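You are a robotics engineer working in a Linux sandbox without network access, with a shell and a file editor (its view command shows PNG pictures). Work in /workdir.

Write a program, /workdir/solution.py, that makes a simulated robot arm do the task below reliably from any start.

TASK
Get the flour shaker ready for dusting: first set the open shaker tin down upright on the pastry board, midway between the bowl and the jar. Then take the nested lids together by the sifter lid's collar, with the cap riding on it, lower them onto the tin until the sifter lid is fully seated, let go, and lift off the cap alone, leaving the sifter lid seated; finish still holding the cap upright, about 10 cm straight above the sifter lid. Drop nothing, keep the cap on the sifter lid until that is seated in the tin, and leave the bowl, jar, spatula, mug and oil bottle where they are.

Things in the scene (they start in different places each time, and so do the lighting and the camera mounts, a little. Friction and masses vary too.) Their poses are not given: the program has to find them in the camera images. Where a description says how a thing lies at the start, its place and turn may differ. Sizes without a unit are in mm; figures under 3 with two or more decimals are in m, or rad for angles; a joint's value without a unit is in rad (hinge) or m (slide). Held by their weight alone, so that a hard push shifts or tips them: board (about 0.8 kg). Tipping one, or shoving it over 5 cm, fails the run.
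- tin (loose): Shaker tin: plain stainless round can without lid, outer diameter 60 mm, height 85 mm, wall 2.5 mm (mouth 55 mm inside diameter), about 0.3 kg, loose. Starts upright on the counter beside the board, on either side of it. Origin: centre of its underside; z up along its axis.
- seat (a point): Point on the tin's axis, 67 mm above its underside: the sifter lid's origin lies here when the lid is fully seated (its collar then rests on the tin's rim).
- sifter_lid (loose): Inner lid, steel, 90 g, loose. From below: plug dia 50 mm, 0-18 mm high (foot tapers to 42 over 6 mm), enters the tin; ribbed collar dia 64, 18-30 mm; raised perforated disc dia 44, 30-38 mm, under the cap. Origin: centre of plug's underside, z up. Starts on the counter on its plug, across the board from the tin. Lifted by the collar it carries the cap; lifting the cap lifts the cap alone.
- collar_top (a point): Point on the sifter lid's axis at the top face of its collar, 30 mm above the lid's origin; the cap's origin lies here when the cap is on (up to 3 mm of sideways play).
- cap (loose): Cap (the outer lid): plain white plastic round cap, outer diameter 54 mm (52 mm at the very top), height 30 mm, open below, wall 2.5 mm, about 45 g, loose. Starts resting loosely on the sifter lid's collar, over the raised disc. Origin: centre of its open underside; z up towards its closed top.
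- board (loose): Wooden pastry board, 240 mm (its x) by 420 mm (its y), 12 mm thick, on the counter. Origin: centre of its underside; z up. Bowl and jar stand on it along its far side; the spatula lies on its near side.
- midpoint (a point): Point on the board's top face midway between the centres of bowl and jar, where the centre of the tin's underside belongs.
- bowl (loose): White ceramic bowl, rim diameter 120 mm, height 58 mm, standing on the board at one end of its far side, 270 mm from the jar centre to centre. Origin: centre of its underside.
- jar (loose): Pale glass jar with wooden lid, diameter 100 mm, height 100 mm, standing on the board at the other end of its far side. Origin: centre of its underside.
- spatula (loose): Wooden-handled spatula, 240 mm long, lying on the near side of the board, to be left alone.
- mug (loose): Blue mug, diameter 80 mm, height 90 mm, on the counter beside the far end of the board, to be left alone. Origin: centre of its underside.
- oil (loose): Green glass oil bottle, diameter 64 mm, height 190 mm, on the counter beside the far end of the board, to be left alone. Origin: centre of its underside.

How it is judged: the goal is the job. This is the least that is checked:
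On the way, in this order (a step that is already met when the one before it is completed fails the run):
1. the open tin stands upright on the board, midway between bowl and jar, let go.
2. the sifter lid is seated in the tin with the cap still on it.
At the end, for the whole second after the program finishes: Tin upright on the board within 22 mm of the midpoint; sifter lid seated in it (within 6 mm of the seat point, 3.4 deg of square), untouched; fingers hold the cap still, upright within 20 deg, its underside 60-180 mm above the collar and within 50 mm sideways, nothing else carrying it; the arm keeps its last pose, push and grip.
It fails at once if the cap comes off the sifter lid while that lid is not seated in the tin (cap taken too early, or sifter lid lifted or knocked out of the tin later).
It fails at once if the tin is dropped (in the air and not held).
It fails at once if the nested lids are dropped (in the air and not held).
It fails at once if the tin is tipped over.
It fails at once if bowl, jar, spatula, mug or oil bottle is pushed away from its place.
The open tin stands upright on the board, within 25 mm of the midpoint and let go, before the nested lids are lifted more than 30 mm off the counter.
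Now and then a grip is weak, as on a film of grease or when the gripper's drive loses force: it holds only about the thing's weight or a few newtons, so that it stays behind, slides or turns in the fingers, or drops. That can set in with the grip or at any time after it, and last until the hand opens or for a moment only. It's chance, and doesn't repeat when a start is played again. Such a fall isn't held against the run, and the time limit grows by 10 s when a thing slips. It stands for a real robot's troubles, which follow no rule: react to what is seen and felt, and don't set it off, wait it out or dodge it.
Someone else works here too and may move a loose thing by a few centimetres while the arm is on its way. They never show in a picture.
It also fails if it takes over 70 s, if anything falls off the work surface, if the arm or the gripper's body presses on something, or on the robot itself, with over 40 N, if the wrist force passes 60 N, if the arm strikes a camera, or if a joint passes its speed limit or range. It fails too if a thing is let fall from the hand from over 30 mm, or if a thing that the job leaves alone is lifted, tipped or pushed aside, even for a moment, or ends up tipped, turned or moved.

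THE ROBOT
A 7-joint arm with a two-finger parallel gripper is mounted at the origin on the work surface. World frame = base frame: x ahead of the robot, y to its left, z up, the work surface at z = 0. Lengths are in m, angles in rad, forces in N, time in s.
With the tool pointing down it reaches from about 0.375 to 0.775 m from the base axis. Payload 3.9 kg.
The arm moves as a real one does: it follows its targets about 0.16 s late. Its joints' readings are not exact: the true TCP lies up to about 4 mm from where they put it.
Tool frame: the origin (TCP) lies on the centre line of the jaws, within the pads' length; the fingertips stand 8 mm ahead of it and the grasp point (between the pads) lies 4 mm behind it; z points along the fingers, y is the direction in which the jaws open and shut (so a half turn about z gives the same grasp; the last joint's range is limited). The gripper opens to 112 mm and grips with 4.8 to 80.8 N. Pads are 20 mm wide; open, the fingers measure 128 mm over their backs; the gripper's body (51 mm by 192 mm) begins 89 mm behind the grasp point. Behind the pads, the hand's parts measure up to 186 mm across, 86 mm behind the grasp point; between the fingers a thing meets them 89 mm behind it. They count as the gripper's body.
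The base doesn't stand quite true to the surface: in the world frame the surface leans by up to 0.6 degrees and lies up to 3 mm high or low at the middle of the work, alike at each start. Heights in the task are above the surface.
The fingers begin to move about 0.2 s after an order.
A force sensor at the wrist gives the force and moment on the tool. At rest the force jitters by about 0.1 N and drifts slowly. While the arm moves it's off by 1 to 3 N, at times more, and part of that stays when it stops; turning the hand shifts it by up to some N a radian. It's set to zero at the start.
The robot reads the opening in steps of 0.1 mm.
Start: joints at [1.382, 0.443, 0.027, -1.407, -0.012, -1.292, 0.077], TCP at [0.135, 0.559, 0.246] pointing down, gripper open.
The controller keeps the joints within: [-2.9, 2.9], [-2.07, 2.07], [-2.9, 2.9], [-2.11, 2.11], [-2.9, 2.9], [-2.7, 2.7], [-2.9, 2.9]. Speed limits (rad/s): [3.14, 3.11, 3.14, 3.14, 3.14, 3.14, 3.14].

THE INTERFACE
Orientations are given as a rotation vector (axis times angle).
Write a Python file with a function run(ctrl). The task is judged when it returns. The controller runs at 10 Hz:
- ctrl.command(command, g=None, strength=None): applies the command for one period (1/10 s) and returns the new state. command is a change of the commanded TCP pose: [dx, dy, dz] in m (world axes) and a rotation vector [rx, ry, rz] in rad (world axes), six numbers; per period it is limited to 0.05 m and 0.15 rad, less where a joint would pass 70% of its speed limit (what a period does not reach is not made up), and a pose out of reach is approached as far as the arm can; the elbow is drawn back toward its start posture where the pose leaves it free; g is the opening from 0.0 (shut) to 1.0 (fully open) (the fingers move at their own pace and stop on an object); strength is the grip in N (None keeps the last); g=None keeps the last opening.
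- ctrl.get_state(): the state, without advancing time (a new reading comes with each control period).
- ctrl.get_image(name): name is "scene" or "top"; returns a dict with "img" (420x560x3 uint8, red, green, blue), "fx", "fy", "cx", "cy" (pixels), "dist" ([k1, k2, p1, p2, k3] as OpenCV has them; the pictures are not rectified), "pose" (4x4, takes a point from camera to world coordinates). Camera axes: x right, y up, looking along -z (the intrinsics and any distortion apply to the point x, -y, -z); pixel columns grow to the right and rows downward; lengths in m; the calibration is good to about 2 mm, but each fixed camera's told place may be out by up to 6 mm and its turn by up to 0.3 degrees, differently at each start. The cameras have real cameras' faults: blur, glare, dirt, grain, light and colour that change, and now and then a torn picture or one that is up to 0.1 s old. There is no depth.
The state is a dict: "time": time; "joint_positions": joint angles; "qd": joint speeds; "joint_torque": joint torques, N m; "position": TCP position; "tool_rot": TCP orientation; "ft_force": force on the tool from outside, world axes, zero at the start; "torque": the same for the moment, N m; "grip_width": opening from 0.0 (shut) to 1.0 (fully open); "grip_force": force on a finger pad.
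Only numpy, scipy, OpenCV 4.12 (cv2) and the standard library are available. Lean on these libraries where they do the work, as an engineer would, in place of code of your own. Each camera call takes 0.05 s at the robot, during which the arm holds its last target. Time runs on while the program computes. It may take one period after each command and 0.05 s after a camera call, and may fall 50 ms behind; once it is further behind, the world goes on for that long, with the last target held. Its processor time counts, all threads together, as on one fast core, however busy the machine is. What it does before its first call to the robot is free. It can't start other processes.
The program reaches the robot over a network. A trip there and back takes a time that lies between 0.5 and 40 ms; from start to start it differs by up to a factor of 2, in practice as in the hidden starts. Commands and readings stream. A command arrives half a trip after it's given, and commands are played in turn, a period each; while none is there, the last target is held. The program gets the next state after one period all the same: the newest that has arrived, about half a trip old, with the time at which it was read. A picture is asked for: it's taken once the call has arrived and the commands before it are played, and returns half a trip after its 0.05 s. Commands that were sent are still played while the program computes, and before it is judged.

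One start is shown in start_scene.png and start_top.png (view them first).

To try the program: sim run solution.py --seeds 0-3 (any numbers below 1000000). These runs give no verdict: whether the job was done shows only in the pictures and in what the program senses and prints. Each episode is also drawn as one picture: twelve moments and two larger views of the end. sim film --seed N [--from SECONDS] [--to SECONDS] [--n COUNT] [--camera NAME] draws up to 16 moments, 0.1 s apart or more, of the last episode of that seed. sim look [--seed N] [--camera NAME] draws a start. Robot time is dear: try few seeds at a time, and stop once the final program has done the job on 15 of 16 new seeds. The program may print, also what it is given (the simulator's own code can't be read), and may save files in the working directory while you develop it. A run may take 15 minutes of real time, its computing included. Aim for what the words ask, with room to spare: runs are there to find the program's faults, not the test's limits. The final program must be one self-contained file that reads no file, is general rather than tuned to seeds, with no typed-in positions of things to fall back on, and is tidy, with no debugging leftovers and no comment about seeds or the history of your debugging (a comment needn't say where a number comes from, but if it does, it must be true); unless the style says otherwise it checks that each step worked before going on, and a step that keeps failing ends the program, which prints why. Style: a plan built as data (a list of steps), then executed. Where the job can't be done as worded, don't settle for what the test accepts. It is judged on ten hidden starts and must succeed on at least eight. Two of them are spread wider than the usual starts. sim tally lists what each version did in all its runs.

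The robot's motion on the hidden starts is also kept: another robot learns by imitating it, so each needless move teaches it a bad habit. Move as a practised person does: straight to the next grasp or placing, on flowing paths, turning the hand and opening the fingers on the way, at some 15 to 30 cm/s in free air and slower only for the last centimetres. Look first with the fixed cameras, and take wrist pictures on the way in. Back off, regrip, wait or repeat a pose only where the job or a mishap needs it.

View /workdir/start_scene.png

View /workdir/start_top.png

```bash
cd /workdir; ls -la; sim --help; nproc; python3 -V; python3 -c "import matplotlib"
```

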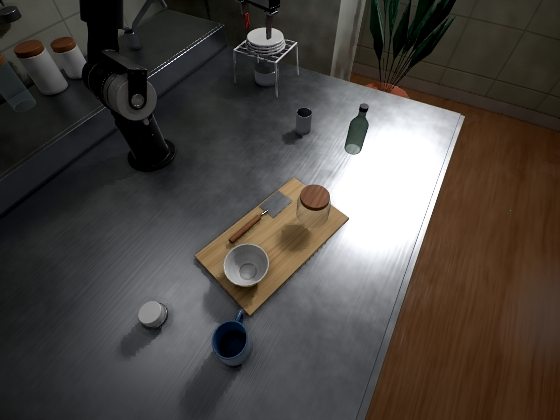

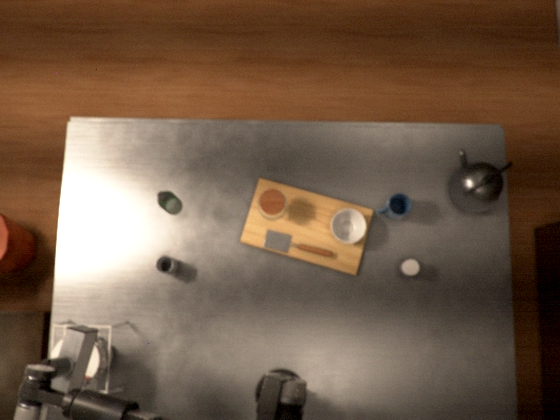

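```text
total 604
drwxr-xr-x  3 agent agent   4096 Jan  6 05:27 .
drwxr-xr-x 23 root  root    4096 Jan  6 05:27 ..
drwxr-xr-x  2 agent agent   4096 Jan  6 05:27 pics
-rw-r--r--  1 agent agent 273156 Jan  1  1970 start_scene.png
-rw-r--r--  1 agent agent 330567 Jan  1  1970 start_top.png
usage: sim [-h] {run,look,film,tally} ...

positional arguments:
  {run,look,film,tally}

options:
  -h, --help            show this help message and exit
4
Python 3.13.15
Traceback (most recent call last):
  File "<string>", line 1, in <module>
    import matplotlib
ModuleNotFoundError: No module named 'matplotlib'
```

```bash
cd /workdir; sim run --help; sim look --help; sim film --help; sim tally --help; ls pics; python3 -c "import scipy,numpy,cv2;print(scipy.__version__,numpy.__version__,cv2.__version__)"
```

```text
usage: sim run [-h] [--seeds SEEDS] [--film] program

positional arguments:
  program

options:
  -h, --help     show this help message and exit
  --seeds SEEDS
  --film
usage: sim look [-h] [--seed SEED] [--camera CAMERA]

options:
  -h, --help       show this help message and exit
  --seed SEED
  --camera CAMERA
usage: sim film [-h] [--seed SEED] [--from START] [--to STOP] [--n N]
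                [--camera CAMERA]

options:
  -h, --help       show this help message and exit
  --seed SEED
  --from START
  --to STOP
  --n N
  --camera CAMERA
usage: sim tally [-h] [program]

positional arguments:
  program

options:
  -h, --help  show this help message and exit
1.16.1 2.3.5 4.12.0
```

```bash
cd /workdir; mkdir -p data; cat > cap.py <<'E'
import pickle,time,glob,numpy as np
def run(ctrl):
    n=len(glob.glob('/workdir/data/c*.pkl'))
    d={'st':ctrl.get_state(),'scene':[],'top':[]}
    for i in range(4):
        for c in('scene','top'):
            d[c].append(ctrl.get_image(c))
    print(ctrl.get_state())
    for c in('scene','top'):
        print({k:v for k,v in d[c][0].items() if k!='img'})
    pickle.dump(d,open('data/c%d.pkl'%time.time_ns(),'wb'))
E
time sim run cap.py --seeds 0-1; ls data pics; sim look --seed 2; ls pics
```

```text
seed 0: ran (1.98 s)
  peaks (forces smoothed over 0.04 s; joint_speed as a share of its limit): {'wrist_N': 0.14, 'joint_speed': 0.0}
  printed:
    {'time': 0.6667, 'joint_positions': array([ 1.38189519,  0.44351998,  0.02747888, -1.40723538, -0.0121072 ,
           -1.29160107,  0.07699643]), 'qd': array([ 9.69704888e-04,  1.25042897e-03,  5.17450834e-04, -1.18571157e-03,
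            3.33038853e-04,  7.55875353e-05,  1.88450859e-04]), 'joint_torque': array([ 2.82881100e-01, -3.27188145e+01, -1.34270826e+00,  1.89079773e+01,
           -6.83394384e-01, -1.15085442e-02,  4.51298316e-04]), 'position': array([0.13537654, 0.55883667, 0.24612765]), 'tool_rot': array([ 2.46897069e+00,  1.94215335e+00, -8.54692005e-04]), 'ft_force': array([-0.06478014,  0.07984874,  0.00154954]), 'torque': array([-0.00550914,  0.00050246, -0.00379496]), 'grip_force': 0.0, 'grip_width': 0.9994469223907226}
    {'fx': 296.63374999999996, 'fy': 295.83750000000003, 'cx': 276.90125, 'cy': 203.38375, 'dist': array([ 0.057, -0.05 ,  0.   ,  0.   ,  0.   ]), 'pose': array([[ 0.87565124, -0.39839504,  0.27297673,  0.79685215],
           [ 0.48286143,  0.71177556, -0.51011801, -0.48558902],
           [ 0.00893032,  0.57849541,  0.81563675,  0.80880519],
           [ 0.        ,  0.        ,  0.        ,  1.        ]])}
    {'fx': 532.7, 'fy': 532.7, 'cx': 286.03333333333336, 'cy': 223.96666666666667, 'dist': array([-0.0193,  0.    ,  0.    ,  0.    ,  0.    ]), 'pose': array([[ 0.01093983,  0.98605934, -0.16603403,  0.24967356],
           [-0.9999324 ,  0.01144189,  0.00206759, -0.01105413],
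           [ 0.00393851,  0.16600019,  0.98611786,  1.86833633],
           [ 0.        ,  0.        ,  0.        ,  1.        ]])}
seed 1: ran (1.89 s)
  peaks (forces smoothed over 0.04 s; joint_speed as a share of its limit): {'wrist_N': 0.14, 'joint_speed': 0.0}
  printed:
    {'time': 0.5833, 'joint_positions': array([ 1.38188255,  0.44352841,  0.0274784 , -1.40736813, -0.01210564,
           -1.29160475,  0.07700502]), 'qd': array([ 0.00039651,  0.0002539 ,  0.00010708,  0.00479288,  0.00045649,
            0.00127544, -0.00077156]), 'joint_torque': array([ 2.82222534e-01, -3.27173145e+01, -1.34826878e+00,  1.87454564e+01,
           -6.82030506e-01, -8.22863698e-03,  4.68129759e-04]), 'position': array([0.13537275, 0.55877463, 0.24607341]), 'tool_rot': array([ 2.46891467e+00,  1.94206826e+00, -1.02424224e-03]), 'ft_force': array([0.08023483, 0.29389487, 0.108058  ]), 'torque': array([-0.00202229, -0.00525374,  0.00213341]), 'grip_force': 0.0, 'grip_width': 0.9994469223907226}
    {'fx': 296.63374999999996, 'fy': 295.83750000000003, 'cx': 276.90125, 'cy': 203.38375, 'dist': array([ 0.057, -0.05 ,  0.   ,  0.   ,  0.   ]), 'pose': array([[ 0.90579302, -0.3536547 ,  0.23338242,  0.7810001 ],
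           [ 0.42370707,  0.76036297, -0.49226058, -0.46484006],
           [-0.00336508,  0.54477198,  0.83857747,  0.8090563 ],
           [ 0.        ,  0.        ,  0.        ,  1.        ]])}
    {'fx': 532.7, 'fy': 532.7, 'cx': 286.03333333333336, 'cy': 223.96666666666667, 'dist': array([-0.0193,  0.    ,  0.    ,  0.    ,  0.    ]), 'pose': array([[ 0.01402418,  0.98534795, -0.16997867,  0.24918572],
           [-0.99972969,  0.01697033,  0.01589196,  0.00957497],
           [ 0.01854371,  0.16970985,  0.98531959,  1.85016594],
           [ 0.        ,  0.        ,  0.        ,  1.        ]])}
2 run
data:
c1799213332283172926.pkl
c1799213332449969285.pkl

pics:
picture: /workdir/pics/look_1.png
look_1.png

real	0m4.559s
user	0m0.028s
sys	0m0.008s
```

```bash
cd /workdir; sim run cap.py --seeds 2-23 | grep seed; ls data | wc -l; cat > util.py <<'E'
import pickle,glob,numpy as np,cv2
def load(): return [pickle.load(open(f,'rb')) for f in sorted(glob.glob('/workdir/data/c*.pkl'))]
def grid(ims,n):
    while len(ims)%n: ims=ims+[np.zeros_like(ims[0])]
    return np.vstack([np.hstack(ims[i:i+n]) for i in range(0,len(ims),n)])
def save(f,im): cv2.imwrite(f,im[...,::-1] if im.ndim==3 else im)
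E
python3 -c "
from util import *
D=load()
for c in('scene','top'):
  for k in range(2):
    save(f'pics/{c}{k}.png',grid([d[c][0]['img'] for d in D[12*k:12*k+12]],3))
"
```

View /workdir/pics/scene0.png

View /workdir/pics/top0.png

```text
seed 2: ran (1.88 s)
seed 3: ran (1.89 s)
seed 4: ran (1.92 s)
seed 5: ran (2.02 s)
seed 6: ran (1.91 s)
seed 7: ran (1.92 s)
seed 8: ran (2.01 s)
seed 9: ran (1.89 s)
seed 10: ran (1.93 s)
seed 11: ran (1.88 s)
seed 12: ran (1.89 s)
seed 13: ran (1.92 s)
seed 14: ran (1.91 s)
seed 15: ran (1.89 s)
seed 16: ran (1.97 s)
seed 17: ran (1.98 s)
seed 18: ran (2.02 s)
seed 19: ran (2.0 s)
seed 20: ran (2.02 s)
seed 21: ran (1.89 s)
seed 22: ran (1.91 s)
seed 23: ran (1.91 s)
24
```

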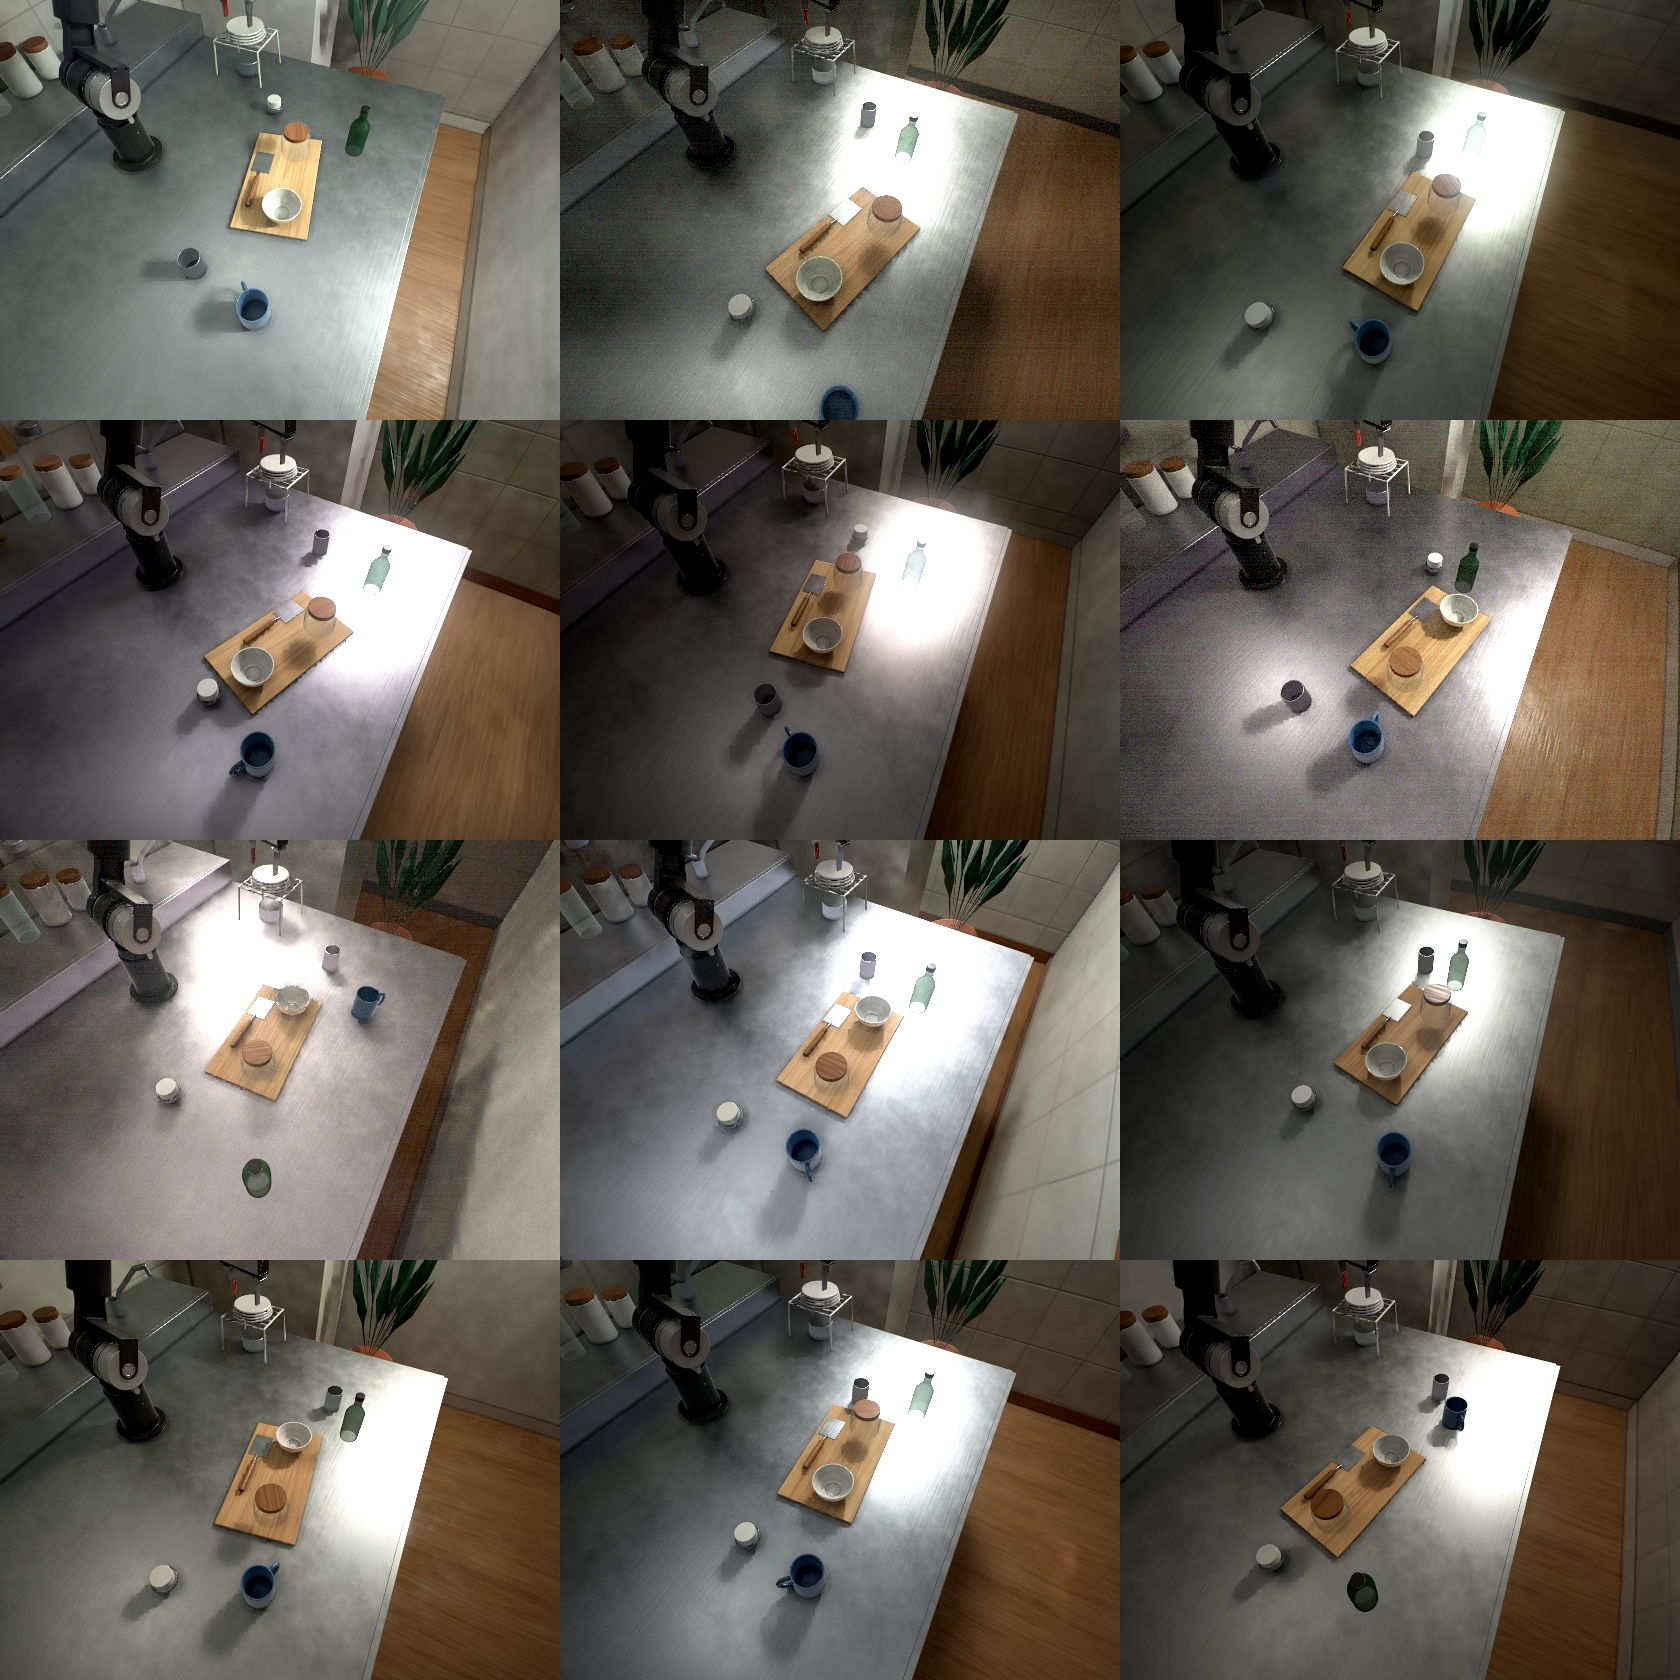

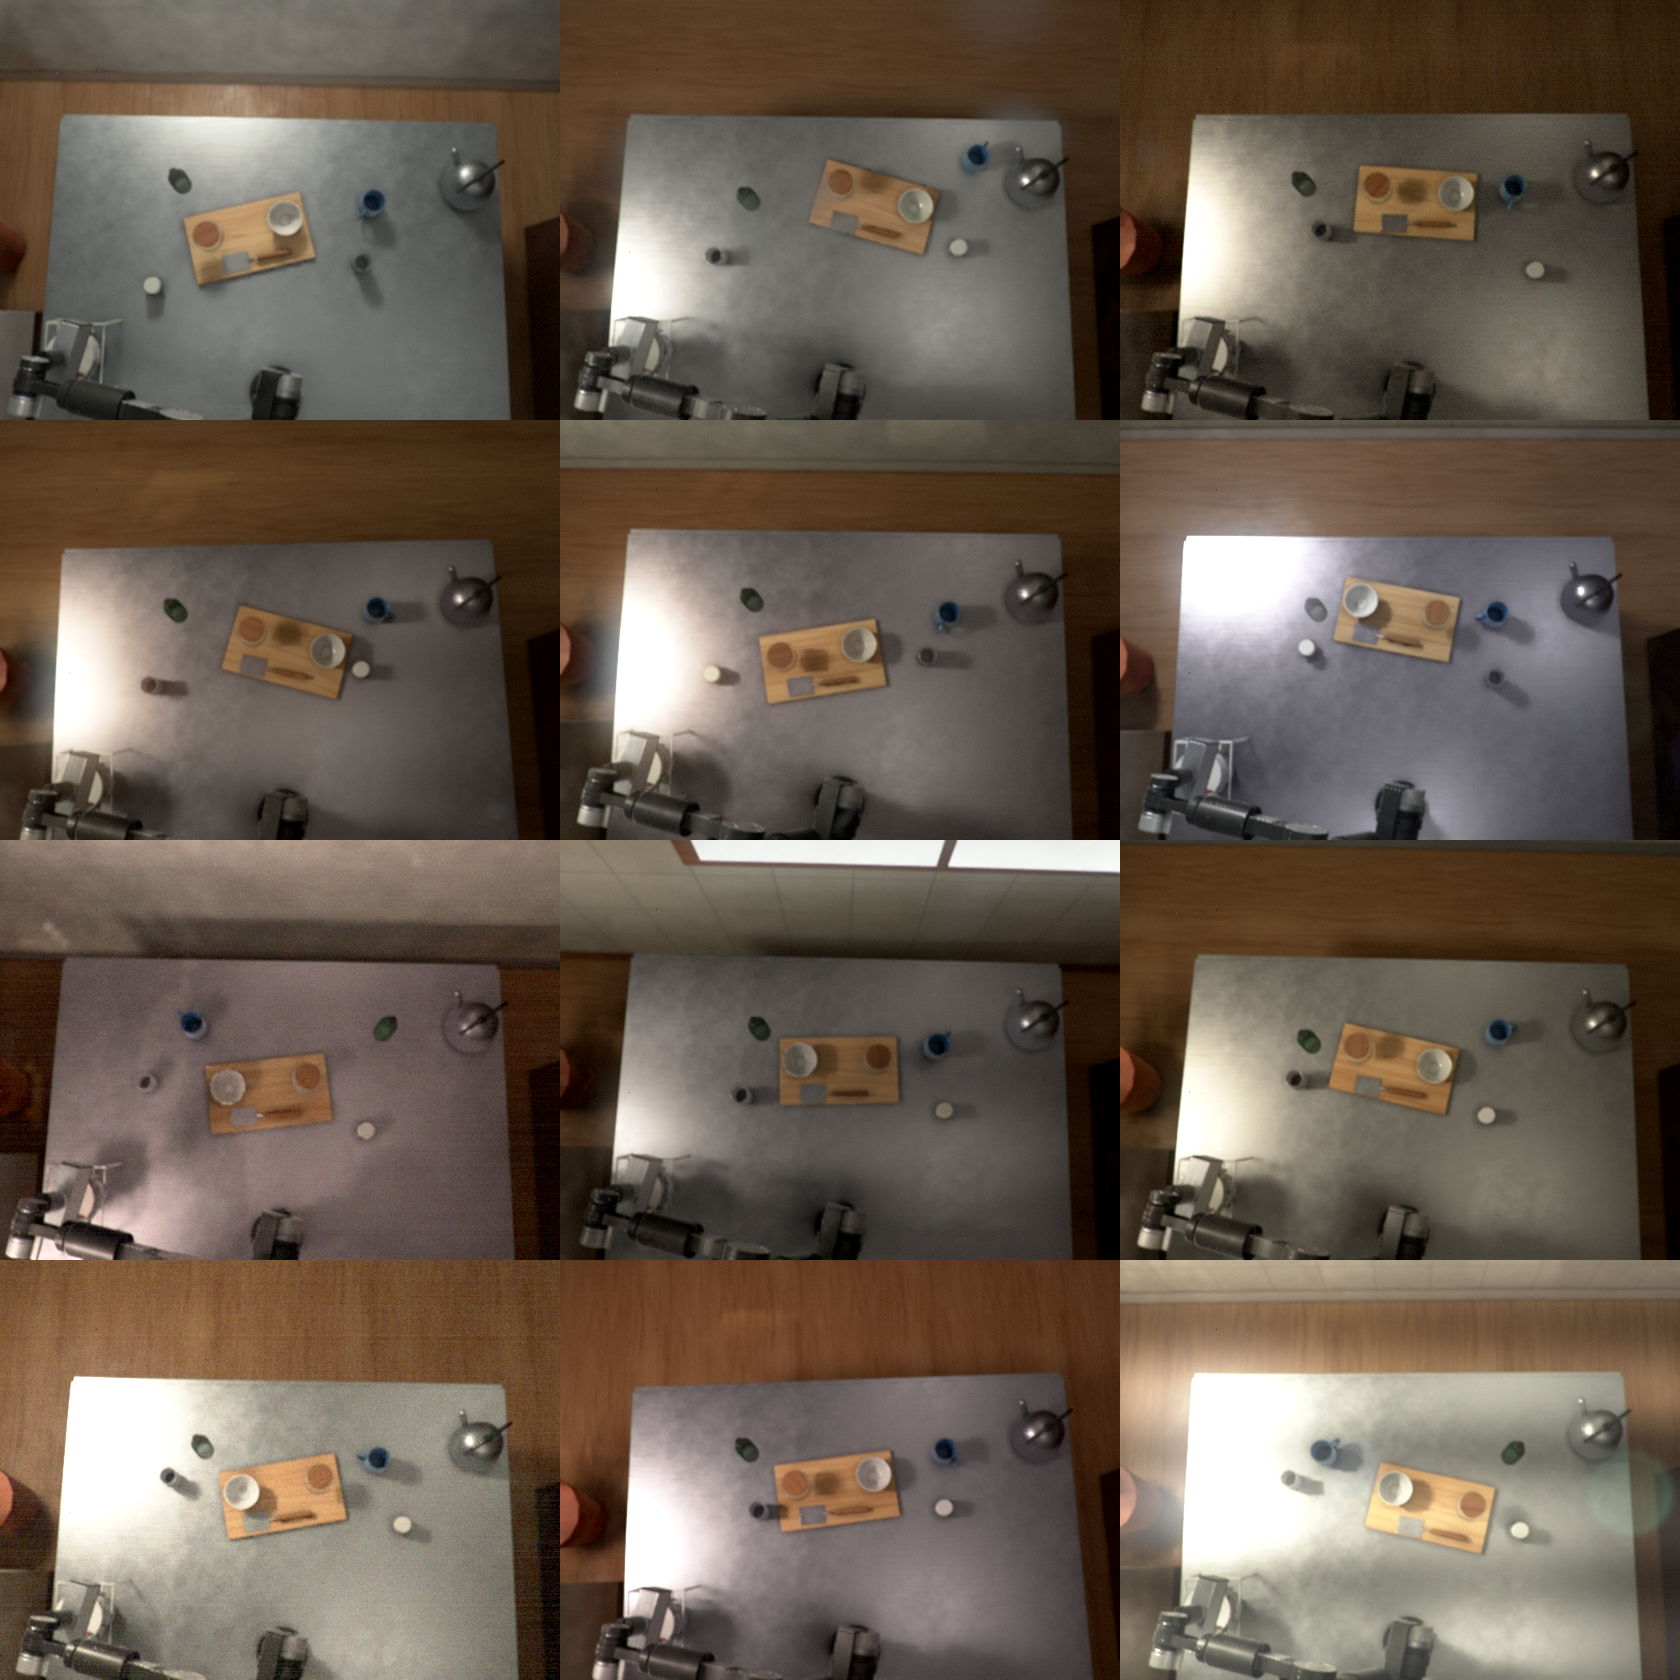

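View /workdir/pics/scene1.png

View /workdir/pics/top1.png

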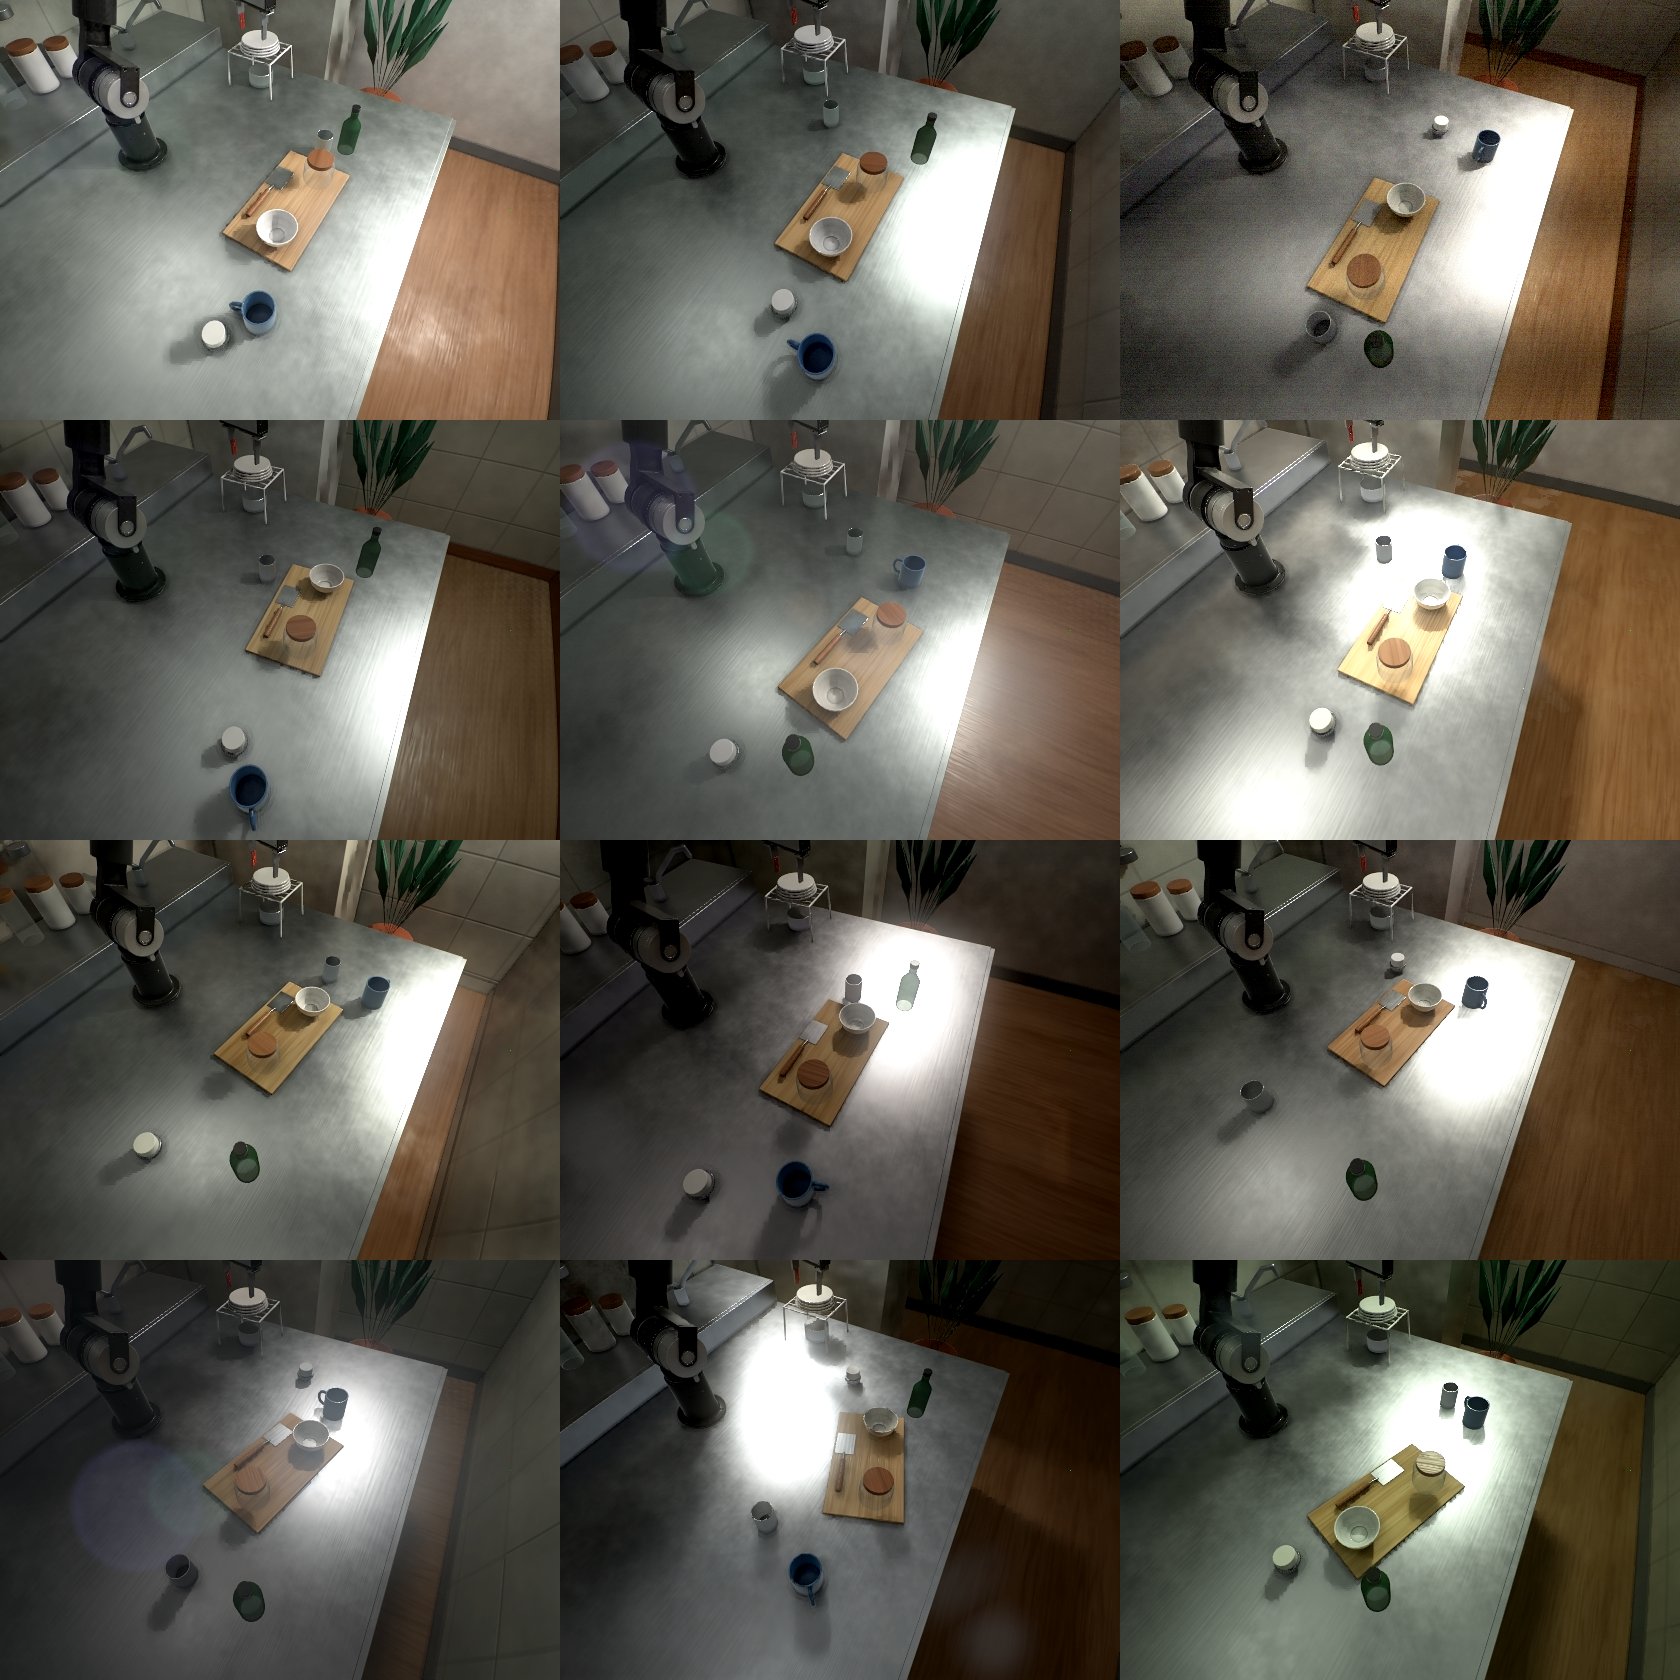

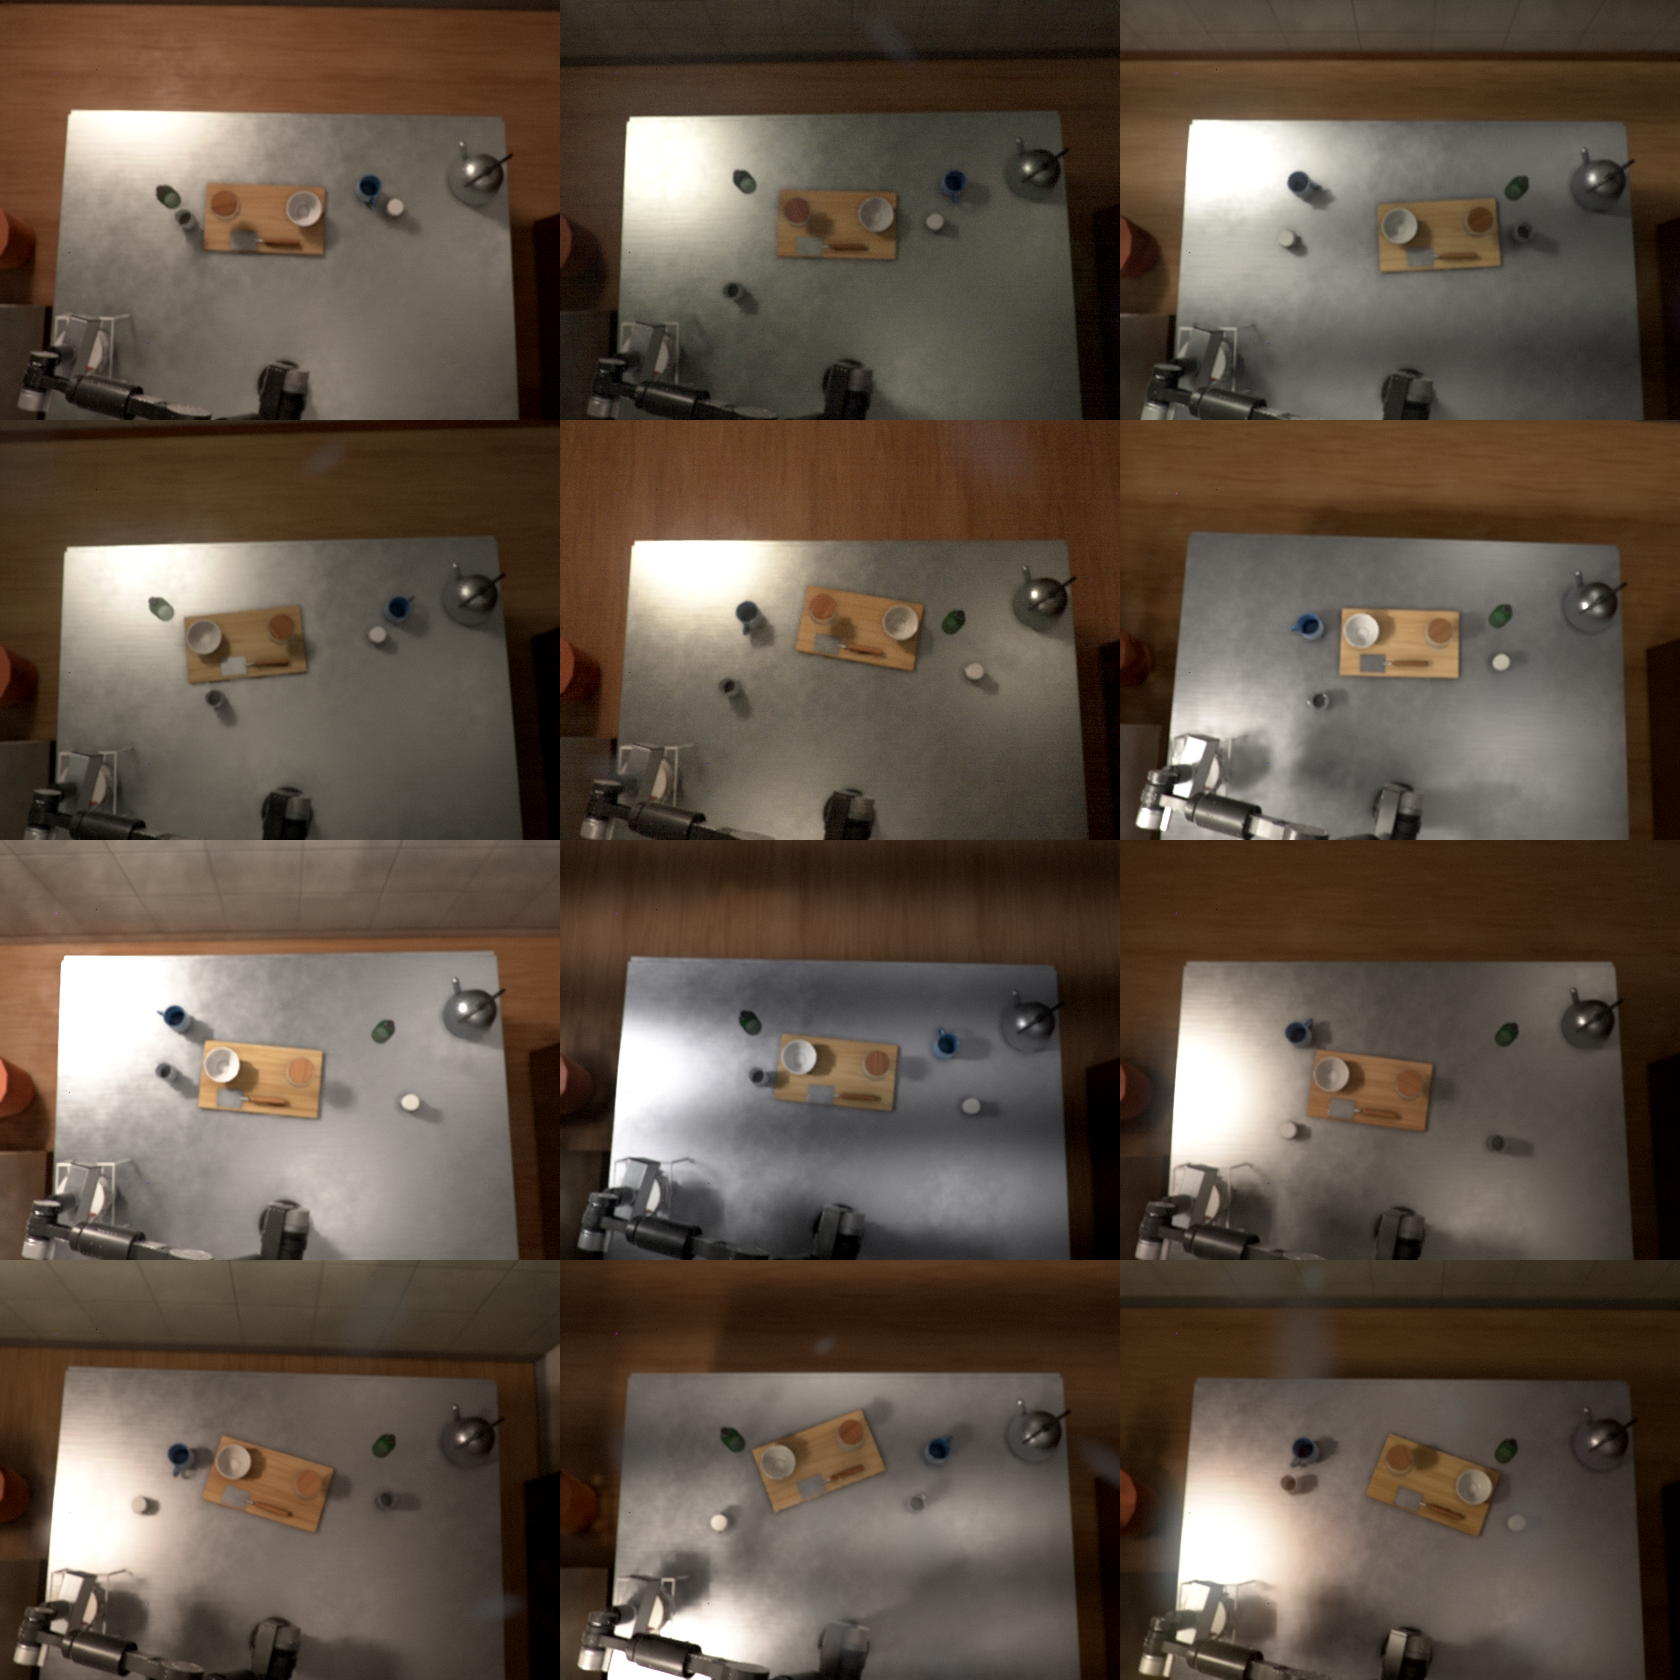

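```bash
cd /workdir; python3 -c "
from util import *
D=load()
def avg(d,c): return np.mean([f['img'] for f in d[c]],0).astype(np.uint8)
L=[(0,192,263),(0,274,104),(1,308,115),(1,181,308),(4,207,280),(4,300,114),(6,331,118),(12,325,140),(14,201,327),(15,267,148),(20,137,256),(21,181,312),(21,305,112),(22,204,257),(22,293,116),(19,138,344)]
T=[(0,362,264),(0,152,286),(1,154,256),(1,398,247),(4,367,237),(4,151,254),(6,146,242),(12,184,218),(14,403,232),(15,214,280),(20,377,303),(21,386,240),(21,142,245),(22,357,243),(22,159,262),(19,411,266)]
def cr(c,L): return [cv2.resize(avg(D[i],c)[y-25:y+25,x-25:x+25],None,fx=4,fy=4,interpolation=cv2.INTER_CUBIC) for i,x,y in L]
a,b=cr('scene',L),cr('top',T)
save('pics/z.png',grid(a[:8]+b[:8]+a[8:]+b[8:],8))
for d in D[:24]:
  print([ [round(float(np.abs(f['img'].astype(float)-d[c][0]['img']).mean()),1) for f in d[c][1:]] for c in('scene','top')], np.abs(d['scene'][0]['pose']-d['scene'][3]['pose']).max())
"
```

View /workdir/pics/z.png

```text
[[3.8, 5.4, 5.3], [1.7, 1.7, 1.7]] 0.0
[[13.4, 12.2, 13.1], [1.8, 1.8, 1.8]] 0.0
[[1.9, 2.5, 2.6], [4.2, 4.3, 4.4]] 0.0
[[7.0, 7.4, 5.1], [5.1, 4.7, 3.8]] 0.0
[[1.0, 2.8, 2.9], [1.9, 2.0, 2.0]] 0.0
[[8.7, 8.5, 8.6], [1.7, 1.7, 1.7]] 0.0
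[[4.7, 4.5, 4.5], [5.8, 6.0, 5.1]] 0.0
[[0.4, 2.7, 0.4], [7.3, 6.8, 7.0]] 0.0
[[1.2, 1.2, 0.8], [2.0, 1.9, 1.9]] 0.0
[[1.5, 1.4, 1.4], [5.0, 5.0, 5.0]] 0.0
[[1.2, 1.1, 1.2], [1.9, 1.9, 1.9]] 0.0
[[0.8, 0.4, 0.4], [26.9, 29.0, 28.9]] 0.0
[[3.8, 1.7, 1.9], [1.9, 1.9, 1.9]] 0.0
[[1.2, 1.2, 1.2], [3.0, 3.0, 3.0]] 0.0
[[22.1, 24.0, 16.6], [15.0, 16.6, 11.2]] 0.0
[[0.9, 2.9, 3.0], [1.9, 1.9, 1.9]] 0.0
[[2.0, 2.1, 1.2], [3.1, 3.1, 3.1]] 0.0
[[3.4, 3.0, 4.3], [5.1, 4.6, 2.1]] 0.0
[[10.7, 1.7, 10.1], [1.7, 1.7, 1.7]] 0.0
[[0.5, 0.5, 0.5], [23.2, 2.8, 22.2]] 0.0
[[2.6, 2.4, 2.6], [1.9, 1.9, 1.9]] 0.0
[[0.5, 1.5, 0.8], [2.1, 2.1, 2.1]] 0.0
[[0.5, 0.4, 0.4], [17.7, 19.0, 11.7]] 0.0
[[1.9, 2.1, 1.4], [1.9, 1.9, 1.9]] 0.0
```

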